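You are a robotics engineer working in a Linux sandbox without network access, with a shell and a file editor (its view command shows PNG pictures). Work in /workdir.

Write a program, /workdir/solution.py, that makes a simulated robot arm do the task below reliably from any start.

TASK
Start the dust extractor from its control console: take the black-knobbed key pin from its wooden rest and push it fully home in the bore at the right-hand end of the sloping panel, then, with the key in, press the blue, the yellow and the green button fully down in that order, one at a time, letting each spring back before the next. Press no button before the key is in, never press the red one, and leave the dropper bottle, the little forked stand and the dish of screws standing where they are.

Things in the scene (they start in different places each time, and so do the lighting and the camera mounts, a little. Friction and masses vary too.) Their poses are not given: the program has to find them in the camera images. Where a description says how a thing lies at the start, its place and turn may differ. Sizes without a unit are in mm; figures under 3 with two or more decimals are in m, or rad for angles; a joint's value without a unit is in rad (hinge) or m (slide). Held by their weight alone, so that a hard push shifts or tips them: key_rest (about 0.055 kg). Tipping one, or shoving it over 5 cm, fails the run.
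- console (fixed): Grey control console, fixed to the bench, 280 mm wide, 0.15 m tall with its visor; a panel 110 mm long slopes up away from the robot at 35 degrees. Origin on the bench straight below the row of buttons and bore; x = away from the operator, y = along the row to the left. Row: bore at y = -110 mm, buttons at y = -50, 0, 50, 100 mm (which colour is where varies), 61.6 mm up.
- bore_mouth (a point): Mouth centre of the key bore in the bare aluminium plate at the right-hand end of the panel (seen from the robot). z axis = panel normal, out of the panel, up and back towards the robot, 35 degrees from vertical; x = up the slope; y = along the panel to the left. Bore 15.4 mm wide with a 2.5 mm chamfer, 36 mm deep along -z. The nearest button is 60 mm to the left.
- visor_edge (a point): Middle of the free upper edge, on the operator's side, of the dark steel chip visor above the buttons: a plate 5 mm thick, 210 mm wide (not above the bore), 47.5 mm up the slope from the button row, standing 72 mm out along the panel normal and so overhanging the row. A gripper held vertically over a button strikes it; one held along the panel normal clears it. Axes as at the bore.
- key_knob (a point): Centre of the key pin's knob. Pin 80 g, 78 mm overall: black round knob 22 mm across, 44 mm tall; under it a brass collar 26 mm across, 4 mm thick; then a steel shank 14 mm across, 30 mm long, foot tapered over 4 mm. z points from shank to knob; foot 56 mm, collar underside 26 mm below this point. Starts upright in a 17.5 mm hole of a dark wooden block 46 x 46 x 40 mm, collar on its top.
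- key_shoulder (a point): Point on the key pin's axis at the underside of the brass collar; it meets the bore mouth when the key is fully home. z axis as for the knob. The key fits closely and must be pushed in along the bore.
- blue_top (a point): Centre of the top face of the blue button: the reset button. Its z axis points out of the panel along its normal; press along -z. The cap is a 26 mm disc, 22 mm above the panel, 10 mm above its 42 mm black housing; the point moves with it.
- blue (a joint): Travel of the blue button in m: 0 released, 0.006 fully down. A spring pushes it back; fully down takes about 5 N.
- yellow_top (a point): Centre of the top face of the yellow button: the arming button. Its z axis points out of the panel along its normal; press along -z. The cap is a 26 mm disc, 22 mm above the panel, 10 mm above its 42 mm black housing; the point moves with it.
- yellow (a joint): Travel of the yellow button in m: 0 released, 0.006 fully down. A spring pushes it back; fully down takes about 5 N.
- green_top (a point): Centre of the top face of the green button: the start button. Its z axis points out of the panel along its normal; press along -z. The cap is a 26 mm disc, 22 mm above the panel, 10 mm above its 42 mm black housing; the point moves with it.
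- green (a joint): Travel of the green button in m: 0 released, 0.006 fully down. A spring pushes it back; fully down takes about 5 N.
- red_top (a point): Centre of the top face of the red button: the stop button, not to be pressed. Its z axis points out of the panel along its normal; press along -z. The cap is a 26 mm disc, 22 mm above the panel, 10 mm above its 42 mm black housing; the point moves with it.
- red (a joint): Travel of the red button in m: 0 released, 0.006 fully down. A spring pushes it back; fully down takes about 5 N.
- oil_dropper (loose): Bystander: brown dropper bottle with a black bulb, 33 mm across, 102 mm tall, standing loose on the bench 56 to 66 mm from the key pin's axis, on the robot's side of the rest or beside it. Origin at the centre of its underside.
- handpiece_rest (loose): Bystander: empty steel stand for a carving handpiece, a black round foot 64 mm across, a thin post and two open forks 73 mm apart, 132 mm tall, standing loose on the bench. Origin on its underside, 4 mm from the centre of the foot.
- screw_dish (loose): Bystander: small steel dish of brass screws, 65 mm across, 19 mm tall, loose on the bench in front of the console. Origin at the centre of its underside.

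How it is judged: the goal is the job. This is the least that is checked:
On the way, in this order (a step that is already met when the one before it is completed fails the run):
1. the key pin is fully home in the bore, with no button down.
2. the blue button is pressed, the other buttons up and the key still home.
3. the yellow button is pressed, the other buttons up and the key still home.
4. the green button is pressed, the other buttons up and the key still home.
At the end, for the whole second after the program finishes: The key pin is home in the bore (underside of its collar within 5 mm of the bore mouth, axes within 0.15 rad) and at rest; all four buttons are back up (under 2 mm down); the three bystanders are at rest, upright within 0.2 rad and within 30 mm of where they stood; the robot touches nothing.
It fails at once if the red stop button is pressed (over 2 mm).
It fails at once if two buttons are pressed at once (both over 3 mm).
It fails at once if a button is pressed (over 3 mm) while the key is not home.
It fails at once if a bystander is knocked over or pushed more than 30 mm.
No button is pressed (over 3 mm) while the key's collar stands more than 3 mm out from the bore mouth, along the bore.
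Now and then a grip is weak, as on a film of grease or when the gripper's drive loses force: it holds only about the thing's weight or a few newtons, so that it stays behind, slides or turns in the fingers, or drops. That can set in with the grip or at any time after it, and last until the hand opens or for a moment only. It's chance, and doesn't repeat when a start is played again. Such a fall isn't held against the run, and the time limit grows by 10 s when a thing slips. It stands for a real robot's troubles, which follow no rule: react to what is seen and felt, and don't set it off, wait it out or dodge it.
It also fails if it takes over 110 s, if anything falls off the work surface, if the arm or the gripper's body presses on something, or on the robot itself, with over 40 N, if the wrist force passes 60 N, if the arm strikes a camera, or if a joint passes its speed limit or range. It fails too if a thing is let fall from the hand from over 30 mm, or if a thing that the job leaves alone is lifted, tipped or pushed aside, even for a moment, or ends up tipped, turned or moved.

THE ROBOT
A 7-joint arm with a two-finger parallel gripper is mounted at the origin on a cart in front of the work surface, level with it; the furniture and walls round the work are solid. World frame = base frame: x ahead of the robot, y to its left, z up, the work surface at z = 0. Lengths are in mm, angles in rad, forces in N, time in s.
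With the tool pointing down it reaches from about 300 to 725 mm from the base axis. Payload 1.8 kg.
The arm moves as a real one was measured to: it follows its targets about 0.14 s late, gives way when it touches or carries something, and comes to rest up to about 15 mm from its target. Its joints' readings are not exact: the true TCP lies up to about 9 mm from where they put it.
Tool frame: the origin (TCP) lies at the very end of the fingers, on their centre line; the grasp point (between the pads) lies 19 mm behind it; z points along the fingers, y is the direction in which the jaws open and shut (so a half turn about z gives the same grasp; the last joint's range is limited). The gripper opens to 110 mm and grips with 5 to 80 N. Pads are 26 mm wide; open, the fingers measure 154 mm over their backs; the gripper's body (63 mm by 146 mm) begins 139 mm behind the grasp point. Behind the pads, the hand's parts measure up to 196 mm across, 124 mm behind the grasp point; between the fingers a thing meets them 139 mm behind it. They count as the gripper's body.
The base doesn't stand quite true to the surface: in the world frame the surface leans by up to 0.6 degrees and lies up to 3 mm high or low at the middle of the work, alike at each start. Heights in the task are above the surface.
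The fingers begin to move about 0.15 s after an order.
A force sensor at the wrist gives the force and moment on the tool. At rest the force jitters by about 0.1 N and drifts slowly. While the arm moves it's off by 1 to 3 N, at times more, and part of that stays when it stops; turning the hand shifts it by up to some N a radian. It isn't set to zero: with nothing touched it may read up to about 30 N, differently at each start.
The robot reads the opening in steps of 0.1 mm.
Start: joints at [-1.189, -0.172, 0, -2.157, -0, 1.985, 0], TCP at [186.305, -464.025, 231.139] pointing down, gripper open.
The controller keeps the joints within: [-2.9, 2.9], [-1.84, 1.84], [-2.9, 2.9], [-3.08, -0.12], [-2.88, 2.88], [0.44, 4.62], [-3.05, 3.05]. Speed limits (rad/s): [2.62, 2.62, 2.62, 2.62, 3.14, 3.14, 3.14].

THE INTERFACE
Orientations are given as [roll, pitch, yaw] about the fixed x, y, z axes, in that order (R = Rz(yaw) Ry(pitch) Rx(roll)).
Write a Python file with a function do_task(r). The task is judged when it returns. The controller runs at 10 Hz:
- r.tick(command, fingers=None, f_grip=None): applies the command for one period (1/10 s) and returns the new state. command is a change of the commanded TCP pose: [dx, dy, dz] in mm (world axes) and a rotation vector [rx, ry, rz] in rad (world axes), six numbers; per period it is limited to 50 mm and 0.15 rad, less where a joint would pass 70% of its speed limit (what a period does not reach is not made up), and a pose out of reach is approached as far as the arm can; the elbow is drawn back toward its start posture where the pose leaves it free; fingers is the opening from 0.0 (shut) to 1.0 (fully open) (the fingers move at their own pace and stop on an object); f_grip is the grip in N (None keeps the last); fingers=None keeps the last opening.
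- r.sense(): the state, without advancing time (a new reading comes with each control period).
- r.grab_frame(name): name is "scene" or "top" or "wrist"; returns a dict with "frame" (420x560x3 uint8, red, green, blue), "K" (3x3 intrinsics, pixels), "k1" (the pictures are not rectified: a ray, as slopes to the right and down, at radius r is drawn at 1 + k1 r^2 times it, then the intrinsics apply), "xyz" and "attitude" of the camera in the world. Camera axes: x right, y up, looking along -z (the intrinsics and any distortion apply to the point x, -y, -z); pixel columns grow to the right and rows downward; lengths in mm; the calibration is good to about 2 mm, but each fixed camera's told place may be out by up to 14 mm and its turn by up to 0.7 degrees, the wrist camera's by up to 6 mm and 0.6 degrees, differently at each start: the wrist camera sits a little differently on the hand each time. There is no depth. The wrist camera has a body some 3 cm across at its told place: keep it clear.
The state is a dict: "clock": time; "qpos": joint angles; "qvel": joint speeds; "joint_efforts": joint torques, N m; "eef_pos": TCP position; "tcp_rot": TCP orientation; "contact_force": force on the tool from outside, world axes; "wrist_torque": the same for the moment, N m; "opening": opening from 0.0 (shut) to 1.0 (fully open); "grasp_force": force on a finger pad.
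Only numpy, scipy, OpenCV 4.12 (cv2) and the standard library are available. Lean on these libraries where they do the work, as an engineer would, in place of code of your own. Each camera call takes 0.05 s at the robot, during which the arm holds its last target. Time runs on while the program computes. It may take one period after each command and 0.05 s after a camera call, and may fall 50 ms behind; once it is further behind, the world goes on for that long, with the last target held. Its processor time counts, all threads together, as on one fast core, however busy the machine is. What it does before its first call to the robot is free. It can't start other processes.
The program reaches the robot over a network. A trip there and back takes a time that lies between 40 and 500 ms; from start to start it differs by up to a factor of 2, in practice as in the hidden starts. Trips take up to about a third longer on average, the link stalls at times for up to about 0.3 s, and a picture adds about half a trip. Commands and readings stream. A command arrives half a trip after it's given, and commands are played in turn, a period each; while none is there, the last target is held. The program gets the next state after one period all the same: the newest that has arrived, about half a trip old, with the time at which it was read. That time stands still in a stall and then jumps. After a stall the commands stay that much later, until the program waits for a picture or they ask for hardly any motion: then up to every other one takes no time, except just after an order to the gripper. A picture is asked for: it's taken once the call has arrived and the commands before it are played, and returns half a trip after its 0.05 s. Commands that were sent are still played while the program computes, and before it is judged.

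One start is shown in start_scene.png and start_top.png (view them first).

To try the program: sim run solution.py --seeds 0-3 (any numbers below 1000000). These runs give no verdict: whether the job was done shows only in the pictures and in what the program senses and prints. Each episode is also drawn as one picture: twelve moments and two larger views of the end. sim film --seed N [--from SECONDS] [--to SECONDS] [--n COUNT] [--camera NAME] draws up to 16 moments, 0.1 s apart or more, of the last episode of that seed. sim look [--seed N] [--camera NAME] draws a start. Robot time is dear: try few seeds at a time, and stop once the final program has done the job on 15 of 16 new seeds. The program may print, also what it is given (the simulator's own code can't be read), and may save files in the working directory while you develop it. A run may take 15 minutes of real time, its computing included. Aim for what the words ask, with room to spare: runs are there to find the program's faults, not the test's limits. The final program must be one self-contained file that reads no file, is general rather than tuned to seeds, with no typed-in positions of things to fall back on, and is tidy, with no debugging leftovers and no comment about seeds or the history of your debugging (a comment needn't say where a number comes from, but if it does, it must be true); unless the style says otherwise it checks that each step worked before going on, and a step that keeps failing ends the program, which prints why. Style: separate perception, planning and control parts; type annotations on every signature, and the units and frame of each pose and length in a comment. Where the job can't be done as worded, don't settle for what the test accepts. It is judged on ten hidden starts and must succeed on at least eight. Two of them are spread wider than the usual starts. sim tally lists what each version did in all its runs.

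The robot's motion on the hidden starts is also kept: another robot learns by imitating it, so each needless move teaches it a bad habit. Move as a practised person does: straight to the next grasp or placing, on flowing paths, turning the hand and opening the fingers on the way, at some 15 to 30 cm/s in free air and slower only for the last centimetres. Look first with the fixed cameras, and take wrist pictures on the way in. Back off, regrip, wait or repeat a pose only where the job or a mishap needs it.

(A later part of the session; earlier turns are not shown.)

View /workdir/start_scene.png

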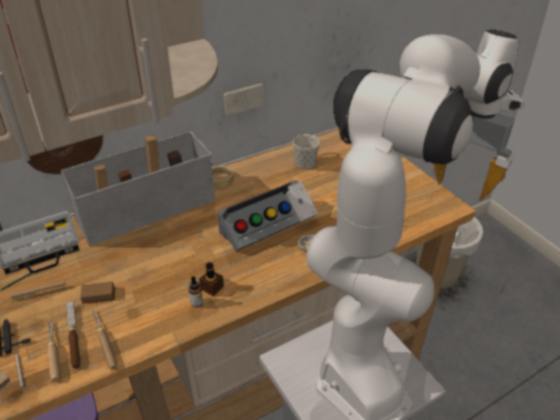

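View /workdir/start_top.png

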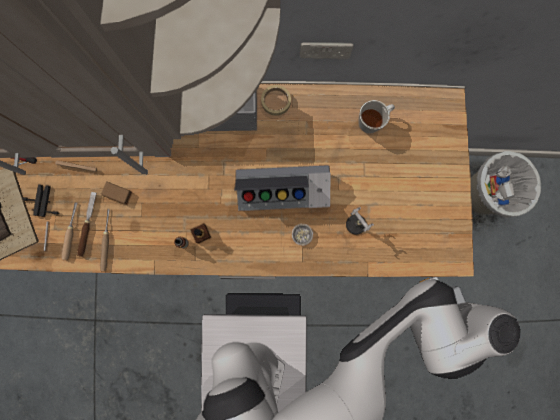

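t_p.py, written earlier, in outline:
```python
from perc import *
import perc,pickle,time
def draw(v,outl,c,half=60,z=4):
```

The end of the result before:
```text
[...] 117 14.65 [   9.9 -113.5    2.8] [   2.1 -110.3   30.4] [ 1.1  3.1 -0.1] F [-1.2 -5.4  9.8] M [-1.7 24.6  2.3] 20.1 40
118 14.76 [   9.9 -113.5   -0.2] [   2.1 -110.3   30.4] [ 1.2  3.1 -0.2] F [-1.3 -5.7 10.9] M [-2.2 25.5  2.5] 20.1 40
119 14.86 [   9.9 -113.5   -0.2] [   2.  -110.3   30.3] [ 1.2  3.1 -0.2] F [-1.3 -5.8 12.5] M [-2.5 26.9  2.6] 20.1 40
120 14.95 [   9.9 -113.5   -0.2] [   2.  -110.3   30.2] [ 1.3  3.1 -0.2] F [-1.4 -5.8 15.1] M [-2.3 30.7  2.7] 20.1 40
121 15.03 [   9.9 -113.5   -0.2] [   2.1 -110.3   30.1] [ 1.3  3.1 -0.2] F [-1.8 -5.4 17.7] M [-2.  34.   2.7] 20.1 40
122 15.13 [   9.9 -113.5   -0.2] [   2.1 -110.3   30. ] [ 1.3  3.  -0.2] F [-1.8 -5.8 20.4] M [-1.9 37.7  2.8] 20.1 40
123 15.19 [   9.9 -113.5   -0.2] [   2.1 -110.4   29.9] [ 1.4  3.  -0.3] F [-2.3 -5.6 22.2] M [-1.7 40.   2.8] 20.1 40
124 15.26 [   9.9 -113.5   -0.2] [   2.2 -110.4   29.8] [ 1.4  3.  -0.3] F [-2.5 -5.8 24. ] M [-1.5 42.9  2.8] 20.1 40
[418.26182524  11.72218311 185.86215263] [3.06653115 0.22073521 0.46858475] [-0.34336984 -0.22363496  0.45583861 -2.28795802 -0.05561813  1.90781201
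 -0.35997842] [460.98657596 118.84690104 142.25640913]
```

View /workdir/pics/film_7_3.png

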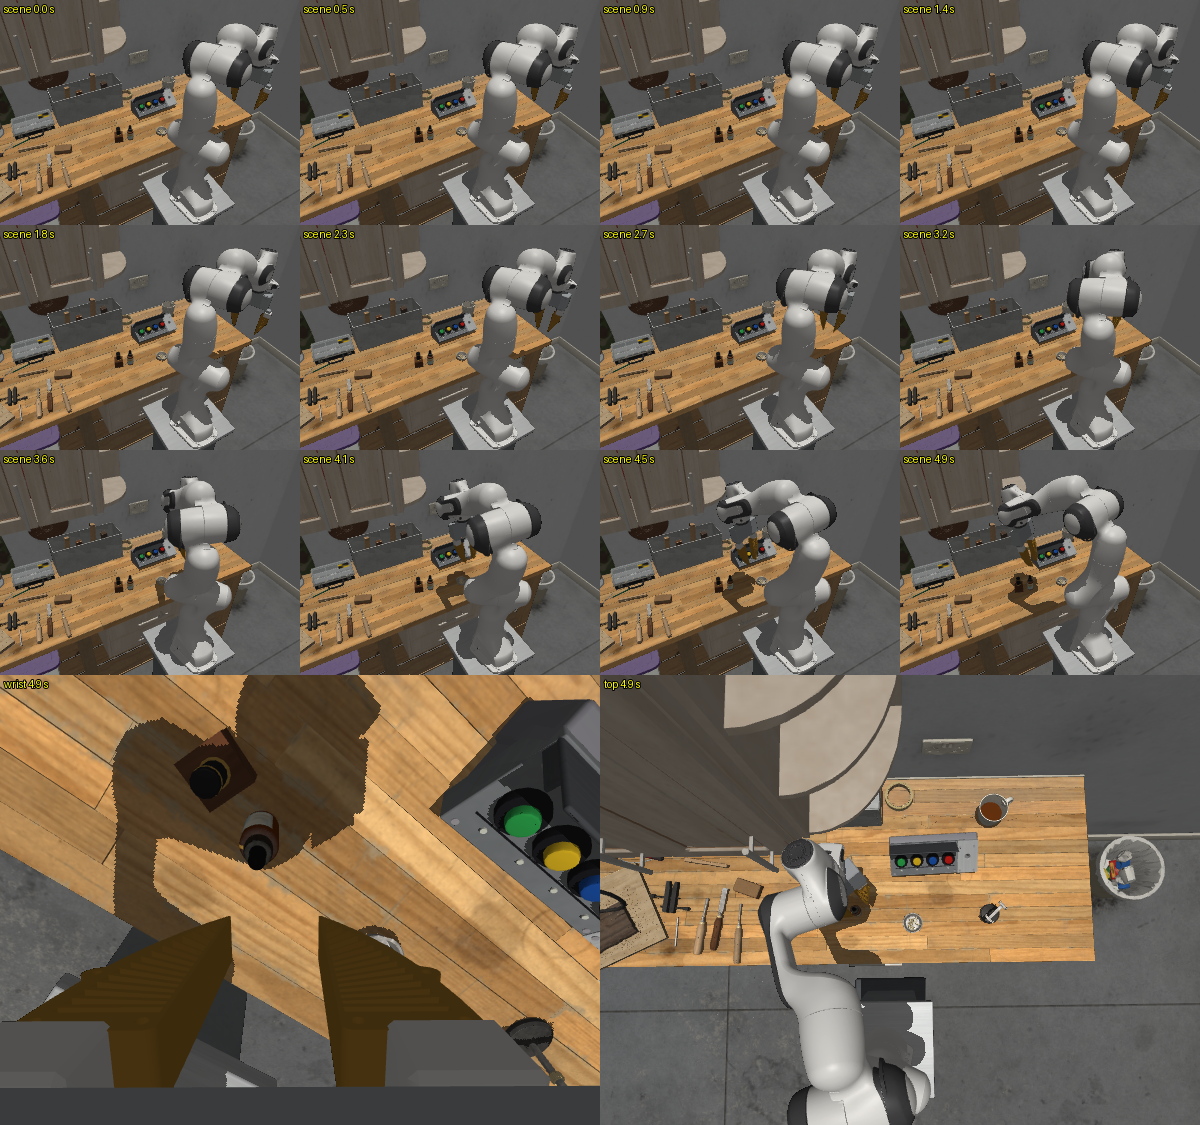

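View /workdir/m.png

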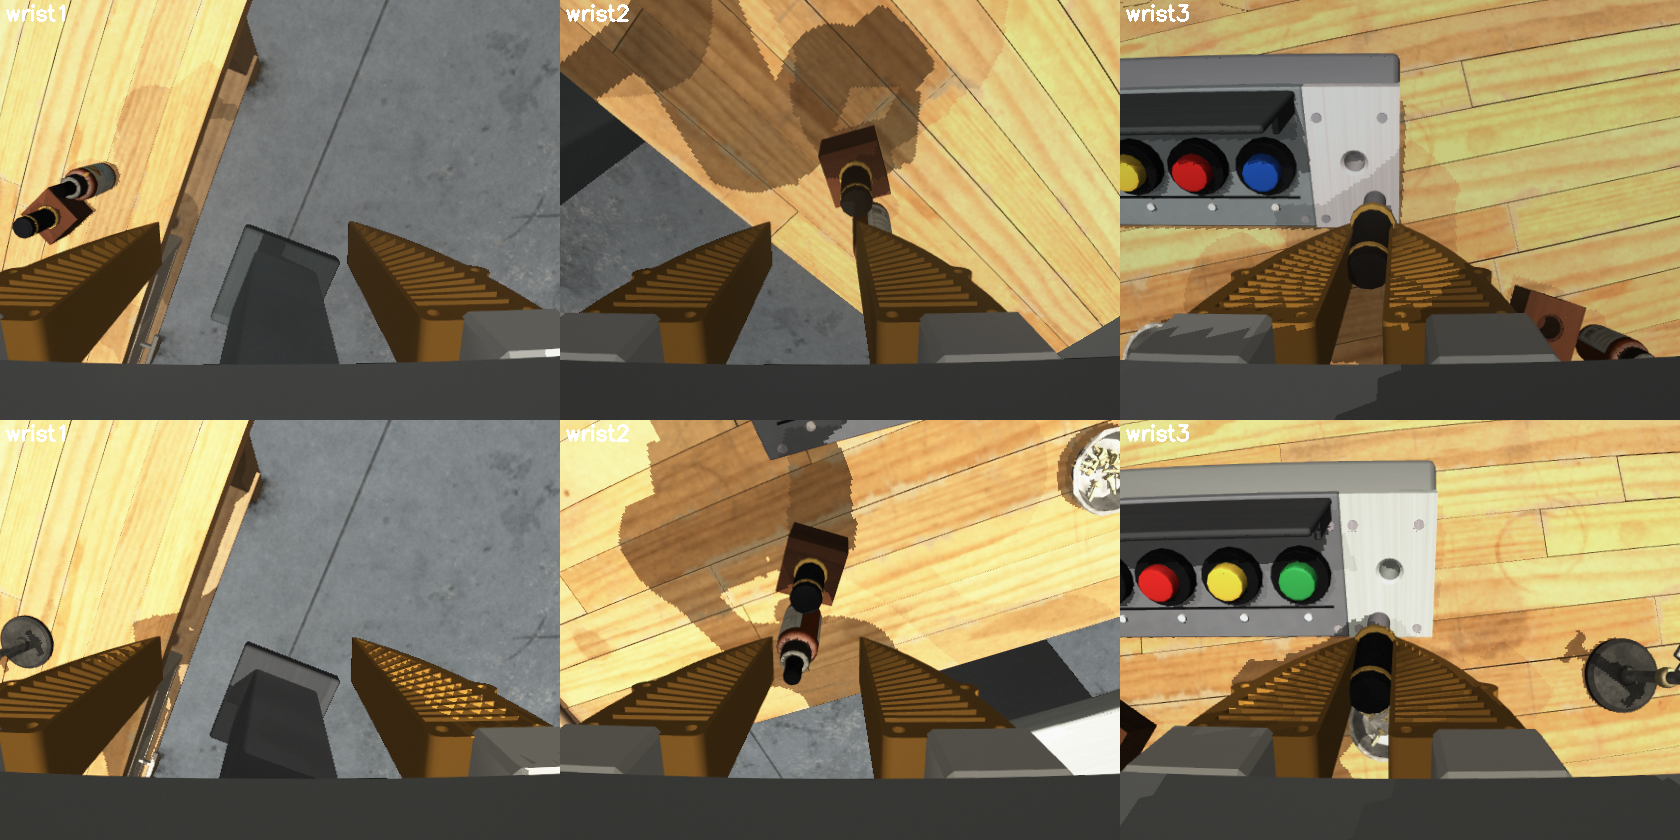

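```bash
cd /workdir; python3 -c "
import pickle,cv2,numpy as np
o=[]
g=lambda a,z:cv2.resize(((a[...,::-1]/255)**.55*255).astype(np.uint8),None,fx=z,fy=z,interpolation=cv2.INTER_CUBIC)
p=pickle.load(open('data/a_b205.pkl','rb'))[1];q=pickle.load(open('data/a_6867.pkl','rb'))[1]
cv2.imwrite('m.png',np.hstack([g(p[1][1]['frame'][140:300,5:75],6),g(p[2][1]['frame'][100:260,255:335],6),g(p[3][1]['frame'][140:300,215:290],6),g(q[3][1]['frame'][140:300,215:290],6)]))
d=pickle.load(open('data/p0_0.pkl','rb'))
cv2.imwrite('m2.png',np.hstack([g(d['top']['frame'][:220,:300],3),g(d['scene']['frame'][:220,:300],3)]))
"
```

View /workdir/m.png

View /workdir/m2.png

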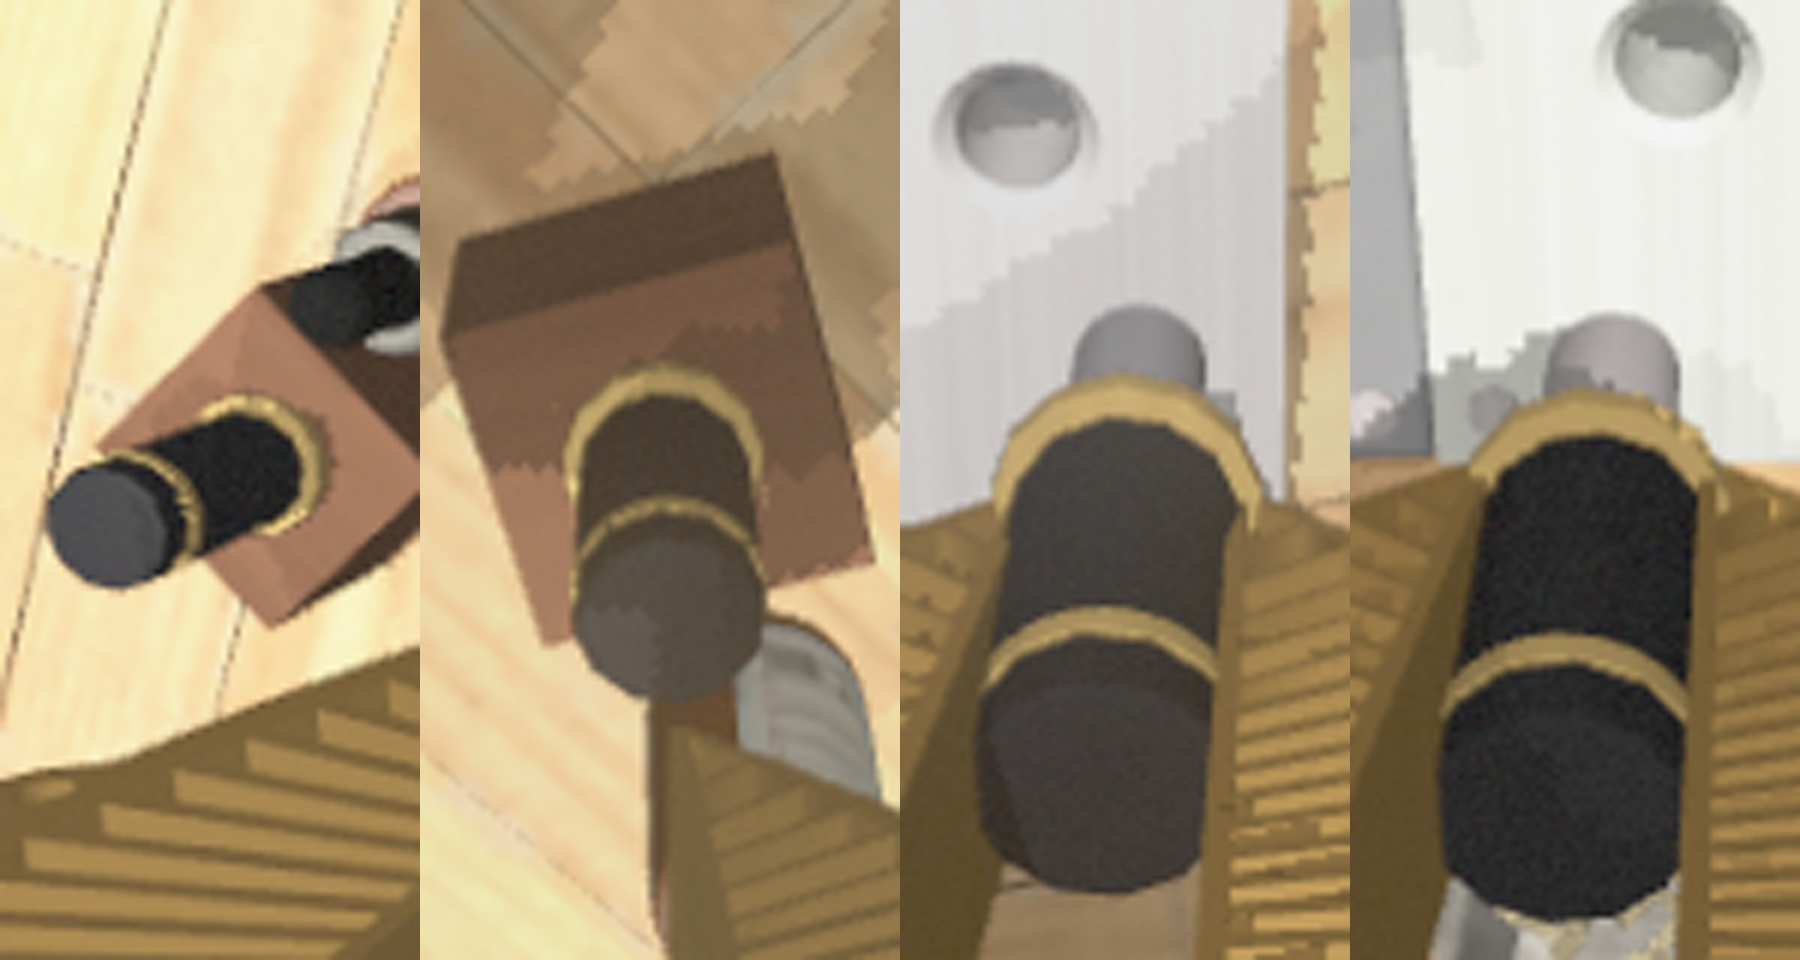

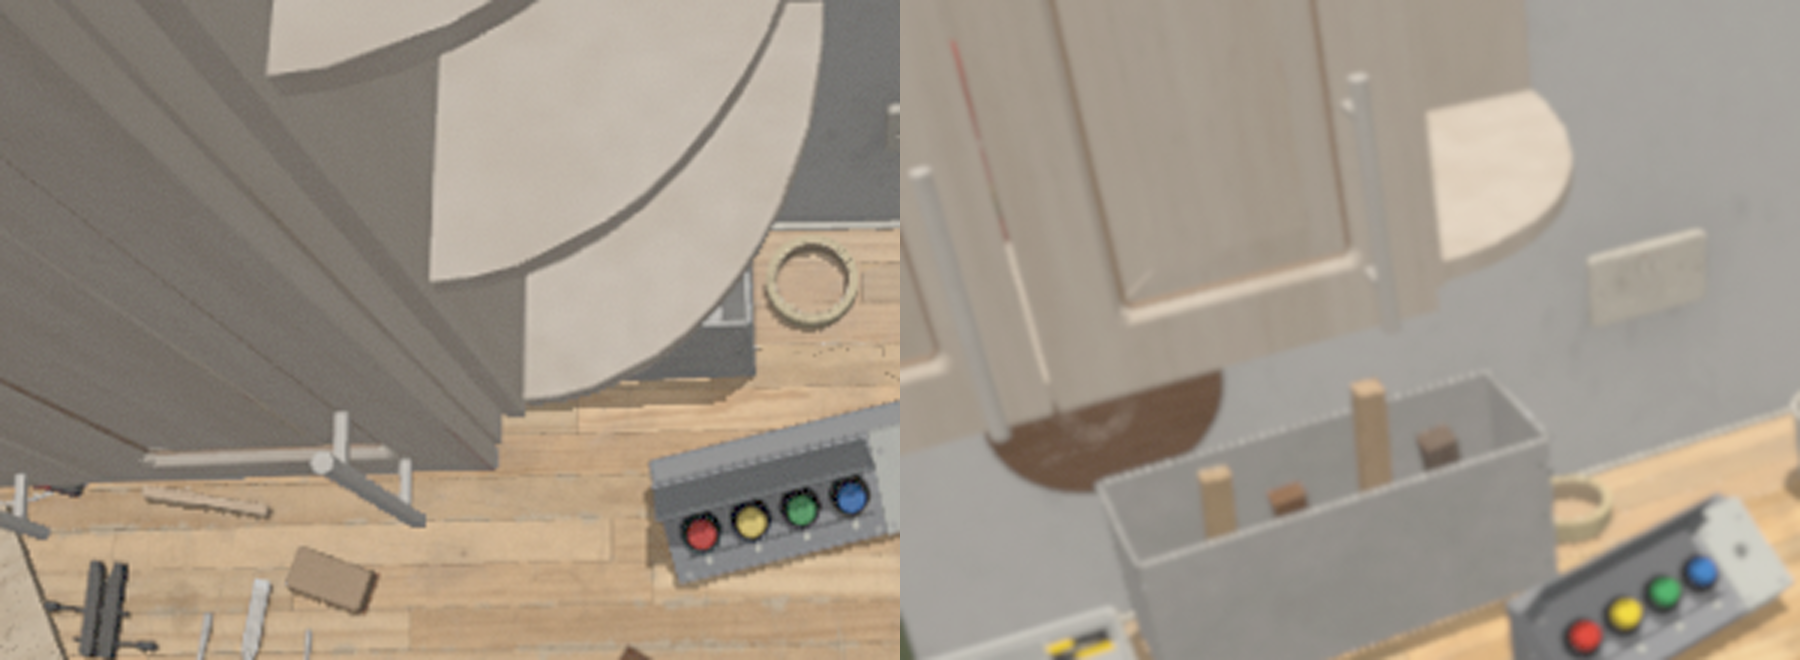

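```bash
cd /workdir; cat > tri.py <<'E'
from perc import *
import pickle
np.set_printoptions(precision=1,suppress=True)
d=pickle.load(open('data/p0_0.pkl','rb'));A,B=View.of(d['top']),View.of(d['scene'])
for n,a,b in(('handle top',(322,462),(1358,77)),('handle bottom',(420,521),(1391,328)),('door corner',(497,469),(1438,308)),('shelf far',(822,2),(1535,92)),('2nd handle bottom',(45,533),(1000,438)),('blue',(850,497),(1701,572))):
    a=np.array(a)/3-.33;b=(np.array(b)-[900,0])/3-.33
    o=least_squares(lambda p:np.r_[A.project(p)-a,B.project(p)-b],[500,200,400]);print(n,o.x,o.fun)
E
python3 tri.py
cat > keycal.py <<'E'
from t_p import *
def load(fn):
    log,pics=pickle.load(open(fn,'rb'))
    s=pics[1][2];v=replace(View.of(pics[1][1]),tool=pose(s['eef_pos'],s['tcp_rot']));told=np.linalg.inv(v.tool)@v.camera;M=calibrate_mount(v,110)
    V=[View.of(pics[0][1])]
    for p in pics[1:]:
        v=View.of(p[1]);T=v.camera@np.linalg.inv(told);V.append(replace(v,tool=T,camera=T@M) if v.k1>-.08 else v)
    return log,pics,V
def block(view,T):
    eye=transform(np.linalg.inv(T),view.camera[:3,3]);c=np.array([[1,1],[1,-1],[-1,-1],[-1,1],[1,1]])*23.;o=[]
    for a,b in zip(c[:-1],c[1:]):
        z=-40 if eye[:2]@(a+b)/46>23 else 0
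        o.append(segments(np.linspace(np.r_[a,z],np.r_[b,z],15)[1:-1]))
    return np.concatenate(o)
if __name__=='__main__':
  for fn,idx in(('p1_bgyr',(2,3,4)),('p1_rbyg',(2,3,4)),('a_b205',(1,2)),('a_6867',(2,))):
    log,pics,V=load(f'data/{fn}.pkl');rest,_=find_rest(V[0],WORK_AREA);rest,_=find_rest(V[2],rest[:2]+[[-120],[120]])
    K=[]
    for i in idx:
        v=V[i];f=locate_key(v,pose(rest),lattice(span(12,1),span(12,1),span(9,3)),[10,10,20,.005,.005,.005]);K.append(f.pose[:3,3])
        r,g,b=np.moveaxis(v.image,-1,0);sig=-np.log(g+10)/.15
        _,T=max((search(v,sig,block(v,pose(rest,(0,0,a))),pose(rest,(0,0,a)),lattice(span(8,1),span(8,1),span(8,4))) for a in np.radians(np.arange(0,90,3))),key=lambda x:x[0])
        fb=fit_outline(v,sig,block(v,T),T,T,[10,10,20,.005,.005,.1])
        print(fn,i,f.pose[:3,3],round(f.support,2),fb.pose[:3,3],round(fb.support,2))
    if len(idx)>1: print('  tri',least_squares(lambda p:np.concatenate([V[i].project(p+[0,0,24])-V[i].project(k+[0,0,24]) for i,k in zip(idx,K)]),K[0]).x)
E
python3 keycal.py
```

```text
handle top [488.4 224.9 662.2] [ 1.3  0.6 -1.7 -0.5]
handle bottom [488.  224.7 475.6] [ 0.7  0.4 -0.8 -0.2]
door corner [526.1 175.1 460.5] [ 0.6  0.3 -0.8 -0.2]
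shelf far [867.2 -57.4 472. ] [ 0.9  0.5 -1.3 -0.3]
2nd handle bottom [487.4 503.2 474. ] [ 1.4  0.6 -1.3 -0.5]
blue [574.6 -76.   80.3] [ 0.2  0.1 -0.2 -0. ]
p1_bgyr 2 [423.14 126.7   32.8 ] 0.7 [424.17 125.53  39.33] 1.0
p1_bgyr 3 [421.99 127.29  30.53] 0.74 [423.19 127.02  40.  ] 0.27
p1_bgyr 4 [421.43 127.39  31.4 ] 0.78 [423.4 125.5  40. ] 0.42
  tri [423.83 125.54  39.79]
p1_rbyg 2 [ 477.68 -302.71   30.64] 0.74 [ 482. -302.   48.] 0.6
p1_rbyg 3 [ 477.45 -301.92   31.9 ] 0.74 [ 481.11 -303.1    48.  ] 0.79
p1_rbyg 4 [ 477.12 -301.63   33.63] 0.76 [ 483.   -301.95   48.  ] 0.31
  tri [ 481.37 -302.49   45.48]
a_b205 1 [ 407.3  -340.15   19.31] 0.74 [ 391.9  -352.56   48.  ] 0.38
a_b205 2 [ 392.85 -354.34   28.3 ] 0.76 [ 398.87 -348.5    44.  ] 0.58
  tri [ 396.58 -349.9    40.51]
a_6867 2 [427.62 140.2   26.63] 0.74 [432.54 137.05  38.18] 0.85
```

```bash
cd /workdir; cat > keycal2.py <<'E'
from keycal import *
def outline(v,T,sh,held):
    rk,top,rl,rh,rr,ct,rc,cb,rs,fz=sh
    eye=transform(np.linalg.inv(T),v.camera[:3,3]);near=np.arctan2(eye[1],eye[0]);w=.8 if held else 1.
    P=[arc((0,0,top),rk,near+np.pi,-1.5 if not held else -.75,20),arc((0,0,rh),rr,near,-w,12),arc((0,0,rl),rr,near,w,12),arc((0,0,ct),rk,near,-1.3*w,16),arc((0,0,cb),rc,near,1.3,16)]
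    return np.concatenate(P)
sh0=np.array([10.75,47,36,38.5,11,4,12.7,0,7,-26.]);ss=np.array([.3,1,3,3,.5,.5,.3,.5,1,1])
obs=[];X=[];S=[]
for fn,idx,hi in(('p1_bgyr',(2,3,4),(7,)),('p1_rbyg',(2,3,4),(7,)),('a_b205',(1,2),(3,)),('a_6867',(2,),(3,))):
    log,pics,V=load(f'data/{fn}.pkl');rest,_=find_rest(V[0],WORK_AREA);rest,_=find_rest(V[2],rest[:2]+[[-120],[120]])
    f=locate_key(V[2],pose(rest),lattice(span(12,1),span(12,1),[0]),[10,10,.5,.005,.005,.005]);X.append(f.pose);S.append([10,10,1.5,.005,.005,1e-4])
    for i in idx: obs.append((V[i],len(X)-1,0,fn))
    s=[l[2] for l in log if l[2]['grasp_force']>5][0];G=np.linalg.inv(pose(s['eef_pos'],s['tcp_rot']))@f.pose;G[1,3]=-.5
    v=V[hi[0]];g=locate_key(v,v.tool@G,lattice(span(6,1),span(3,1),[0]),[4,2,.5,.005,.005,.001],True);X.append(v.tool@G);S.append([3,3,1.5,.015,.015,1e-4]);obs.append((v,len(X)-1,1,fn))
S=np.array(S);p=np.zeros(10+S.size)
def get(p): return sh0+p[:10]*ss,[T@displaced(np.eye(4),d) for T,d in zip(X,p[10:].reshape(-1,6)*S)]
for reach in(5,4,2.5,1.5,1.5):
    sh,Ts=get(p);E=[]
    for v,k,h,_ in obs:
        px,n=edge_sites(v,transform(Ts[k],outline(v,Ts[k],sh,h)));st=span(reach,.125)
        pr=ndimage.gaussian_filter1d(contrast(key_signal(v),px[:,None]+st[:,None]*n[:,None],n[:,None]),3.,axis=1,mode='nearest')
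        E.append((px+st[pr.argmax(1),None]*n,n,pr.max(1)>.5))
    def res(p):
        sh,Ts=get(p);r=[p]
        for (v,k,h,_),(e,n,ok) in zip(obs,E):
            q=((v.project(transform(Ts[k],outline(v,Ts[k],sh,h)).mean(1))-e)*n).sum(1)[ok]/.6;r.append(.5*np.sign(q)*np.sqrt(np.log1p(q*q)))
        return np.concatenate(r)
    o=least_squares(res,p,max_nfev=15);p=o.x;print(get(p)[0],o.cost)
print(p[10:].reshape(-1,6)*S*[1,1,1,57,57,57])
sh,Ts=get(p);out=[draw(v,[transform(Ts[k],outline(v,Ts[k],sh,h))],transform(Ts[k],[0,0,20]),half=55) for v,k,h,_ in obs][1:]
cv2.imwrite('m.png',np.vstack([np.hstack(out[i:i+4]) for i in(0,4,8)]))
E
python3 keycal2.py
```

View /workdir/m.png

```text
[ 10.57  47.21  36.73  41.77  10.77   4.28  12.66   0.18   7.   -26.  ] 60.29854093110861
[ 10.58  47.18  36.62  41.61  10.75   4.29  12.68   0.17   7.   -26.  ] 49.8307618492034
[ 10.58  47.2   36.47  41.52  10.7    4.27  12.68   0.17   7.   -26.  ] 44.352005577895035
[ 10.58  47.19  36.45  41.5   10.68   4.29  12.68   0.16   7.   -26.  ] 42.6330910863067
[ 10.58  47.2   36.43  41.48  10.68   4.28  12.68   0.16   7.   -26.  ] 42.55349144321744
[[ 0.13 -0.28  0.62 -0.07 -0.14 -0.  ]
 [ 0.01 -0.19 -0.16  0.01 -0.18 -0.  ]
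 [ 0.54  0.39  2.33 -0.2  -0.1   0.  ]
 [ 0.05 -0.13  0.9   0.54 -0.29  0.  ]
 [ 0.57  0.95  0.99 -0.1  -0.08 -0.  ]
 [ 0.75  0.65  1.39 -0.13 -0.    0.  ]
 [ 0.23 -0.13 -0.59  0.05  0.01  0.  ]
 [-0.5  -0.08 -0.17 -0.72  0.11  0.  ]]
```

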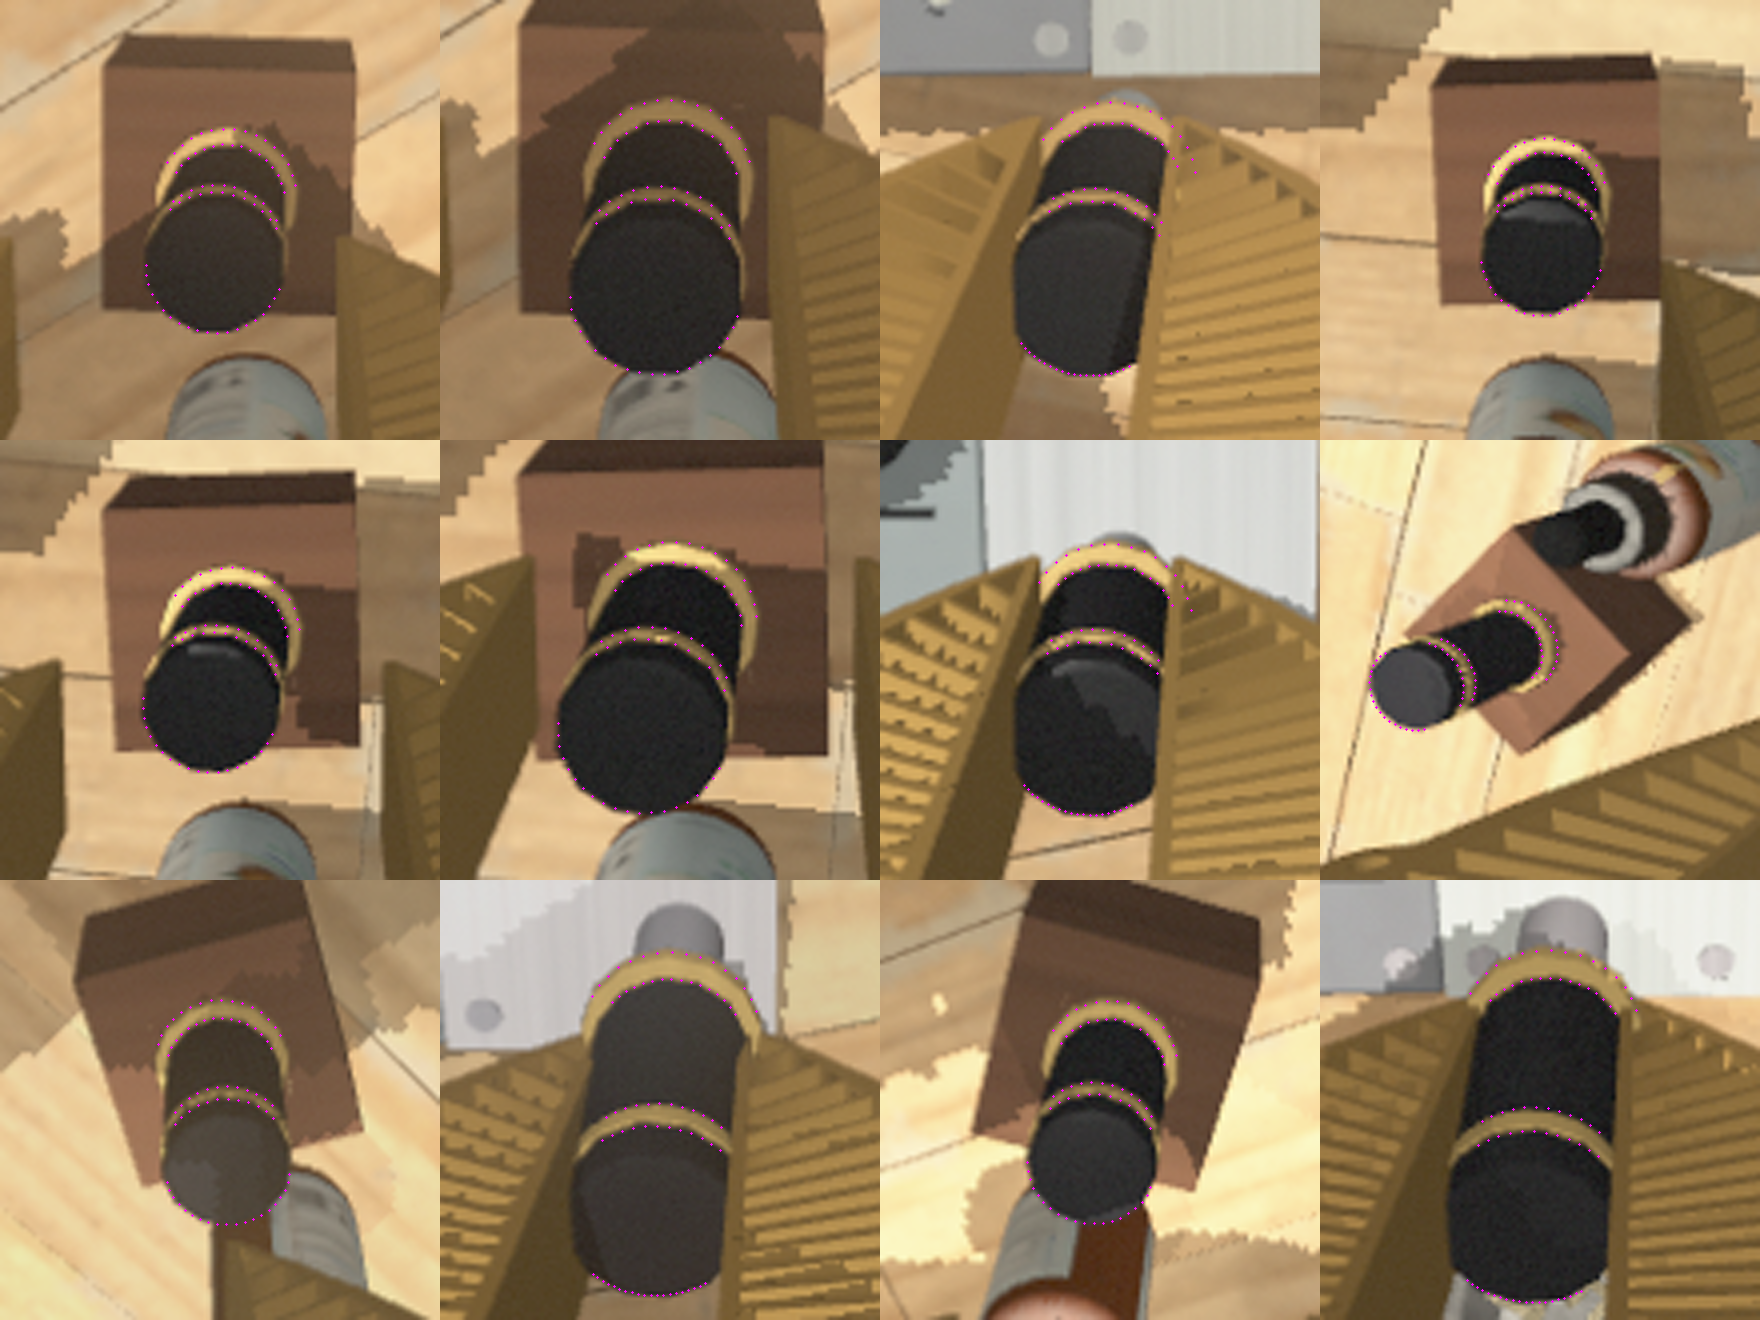

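```bash
cd /workdir; cat > concal.py <<'E'
from keycal import *
def outline(v,T,sh):
    rc,top,base,by,bx,br,bz,pl,pr,pb=sh
    eye=transform(np.linalg.inv(T),v.camera[:3,3]);o=[]
    for y in SLOTS:
        near=np.arctan2(eye[1]-y,eye[0]);o+=[arc((0,y,top),rc,near+np.pi,1.5,14),arc((0,y,base),rc,near,1.5,14)]
    o+=[arc((bx,by,bz),br,0,np.pi,24),segments(np.linspace([-40,pl,0],[30,pl,0],15)[::-1]),segments(np.linspace([-40,pr,0],[45,pr,0],15))]
    return np.concatenate(o)
sh0=np.array([12.8,21.5,12,-113.4,0,7.7,-2.5,-80.5,-146,-55.]);ss=np.array([.3,.5,.5,2,.3,.3,.3,2,2,2])
obs=[];X=[]
for fn,idx in(('p1_bgyr',(7,8)),('p1_rbyg',(7,8)),('a_b205',(3,)),('a_6867',(3,))):
    log,pics,V=load(f'data/{fn}.pkl');c0=find_console(V[0])
    for i in idx:
        c=refine_console(V[i],c0);T=c.panel.copy();d=difference(T,c0.panel);T=displaced(c0.panel,np.r_[d[:3],0,0,d[5]]);X.append(T)
        o=transform(T,outline(V[i],T,sh0).mean(1));obs.append((V[i],V[i].shows(o)))
S=np.tile([10,10,10,.008,.008,.02],(len(X),1));p=np.zeros(10+S.size)
def get(p): return sh0+p[:10]*ss,[T@displaced(np.eye(4),d) for T,d in zip(X,p[10:].reshape(-1,6)*S)]
for reach in(5,4,2.5,1.5,1.5):
    sh,Ts=get(p);E=[]
    for (v,vis),T in zip(obs,Ts):
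        px,n=edge_sites(v,transform(T,outline(v,T,sh)));st=span(reach,.125)
        pr=ndimage.gaussian_filter1d(contrast((v.image.max(-1)-1.7*v.image.min(-1))/10,px[:,None]+st[:,None]*n[:,None],n[:,None]),3.,axis=1,mode='nearest')
        E.append((px+st[pr.argmax(1),None]*n,n,(pr.max(1)>.5)&vis))
    def res(p):
        sh,Ts=get(p);r=[p]
        for (v,_),T,(e,n,ok) in zip(obs,Ts,E):
            q=((v.project(transform(T,outline(v,T,sh)).mean(1))-e)*n).sum(1)[ok]/.6;r.append(.7*np.sign(q)*np.sqrt(np.log1p(q*q)))
        return np.concatenate(r)
    o=least_squares(res,p,max_nfev=15);p=o.x;print(get(p)[0],o.cost,[e[2][-28:].sum() for e in E])
sh,Ts=get(p)
for T,x in zip(Ts,p[10:].reshape(-1,6)*S): print(T[:3,3],np.degrees(x[3:]))
out=[draw(v,[transform(T,outline(v,T,sh))],transform(T,[0,-85,0]),half=80) for (v,_),T in zip(obs,Ts)]
cv2.imwrite('m.png',np.vstack([np.hstack(out[i:i+3]) for i in(0,3)]))
E
python3 concal.py
```

View /workdir/m.png

```text
[  12.54   21.54   12.13 -113.22    0.62    8.39   -2.57  -80.45 -146.04  -55.  ] 111.38181783275348 [np.int64(28), np.int64(25), np.int64(28), np.int64(27), np.int64(28), np.int64(28)]
[  12.54   21.56   12.12 -113.28    0.63    8.48   -2.57  -80.44 -146.02  -55.  ] 101.96925060902448 [np.int64(28), np.int64(25), np.int64(28), np.int64(26), np.int64(28), np.int64(28)]
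[  12.57   21.51   12.17 -113.21    0.61    8.47   -2.58  -80.38 -145.95  -55.  ] 74.32621356580972 [np.int64(28), np.int64(25), np.int64(28), np.int64(25), np.int64(28), np.int64(28)]
[  12.59   21.47   12.23 -113.08    0.65    8.48   -2.59  -80.34 -145.89  -55.  ] 59.281667010696374 [np.int64(28), np.int64(25), np.int64(28), np.int64(25), np.int64(28), np.int64(28)]
[  12.59   21.46   12.24 -113.04    0.65    8.48   -2.59  -80.34 -145.9   -55.  ] 58.679285586369794 [np.int64(28), np.int64(25), np.int64(28), np.int64(25), np.int64(28), np.int64(28)]
[589.96 -44.24  62.16] [-0.25 -0.25 -0.27]
[589.73 -43.91  61.83] [-0.12 -0.1  -0.13]
[ 555.75 -107.86   63.09] [-0.29 -0.09 -0.59]
[ 555.72 -107.77   63.01] [-0.11 -0.01 -0.23]
[ 573.49 -122.44   62.99] [-0.04 -0.02 -0.12]
[547.49  -6.23  63.2 ] [ 0.14 -0.09 -0.06]
```

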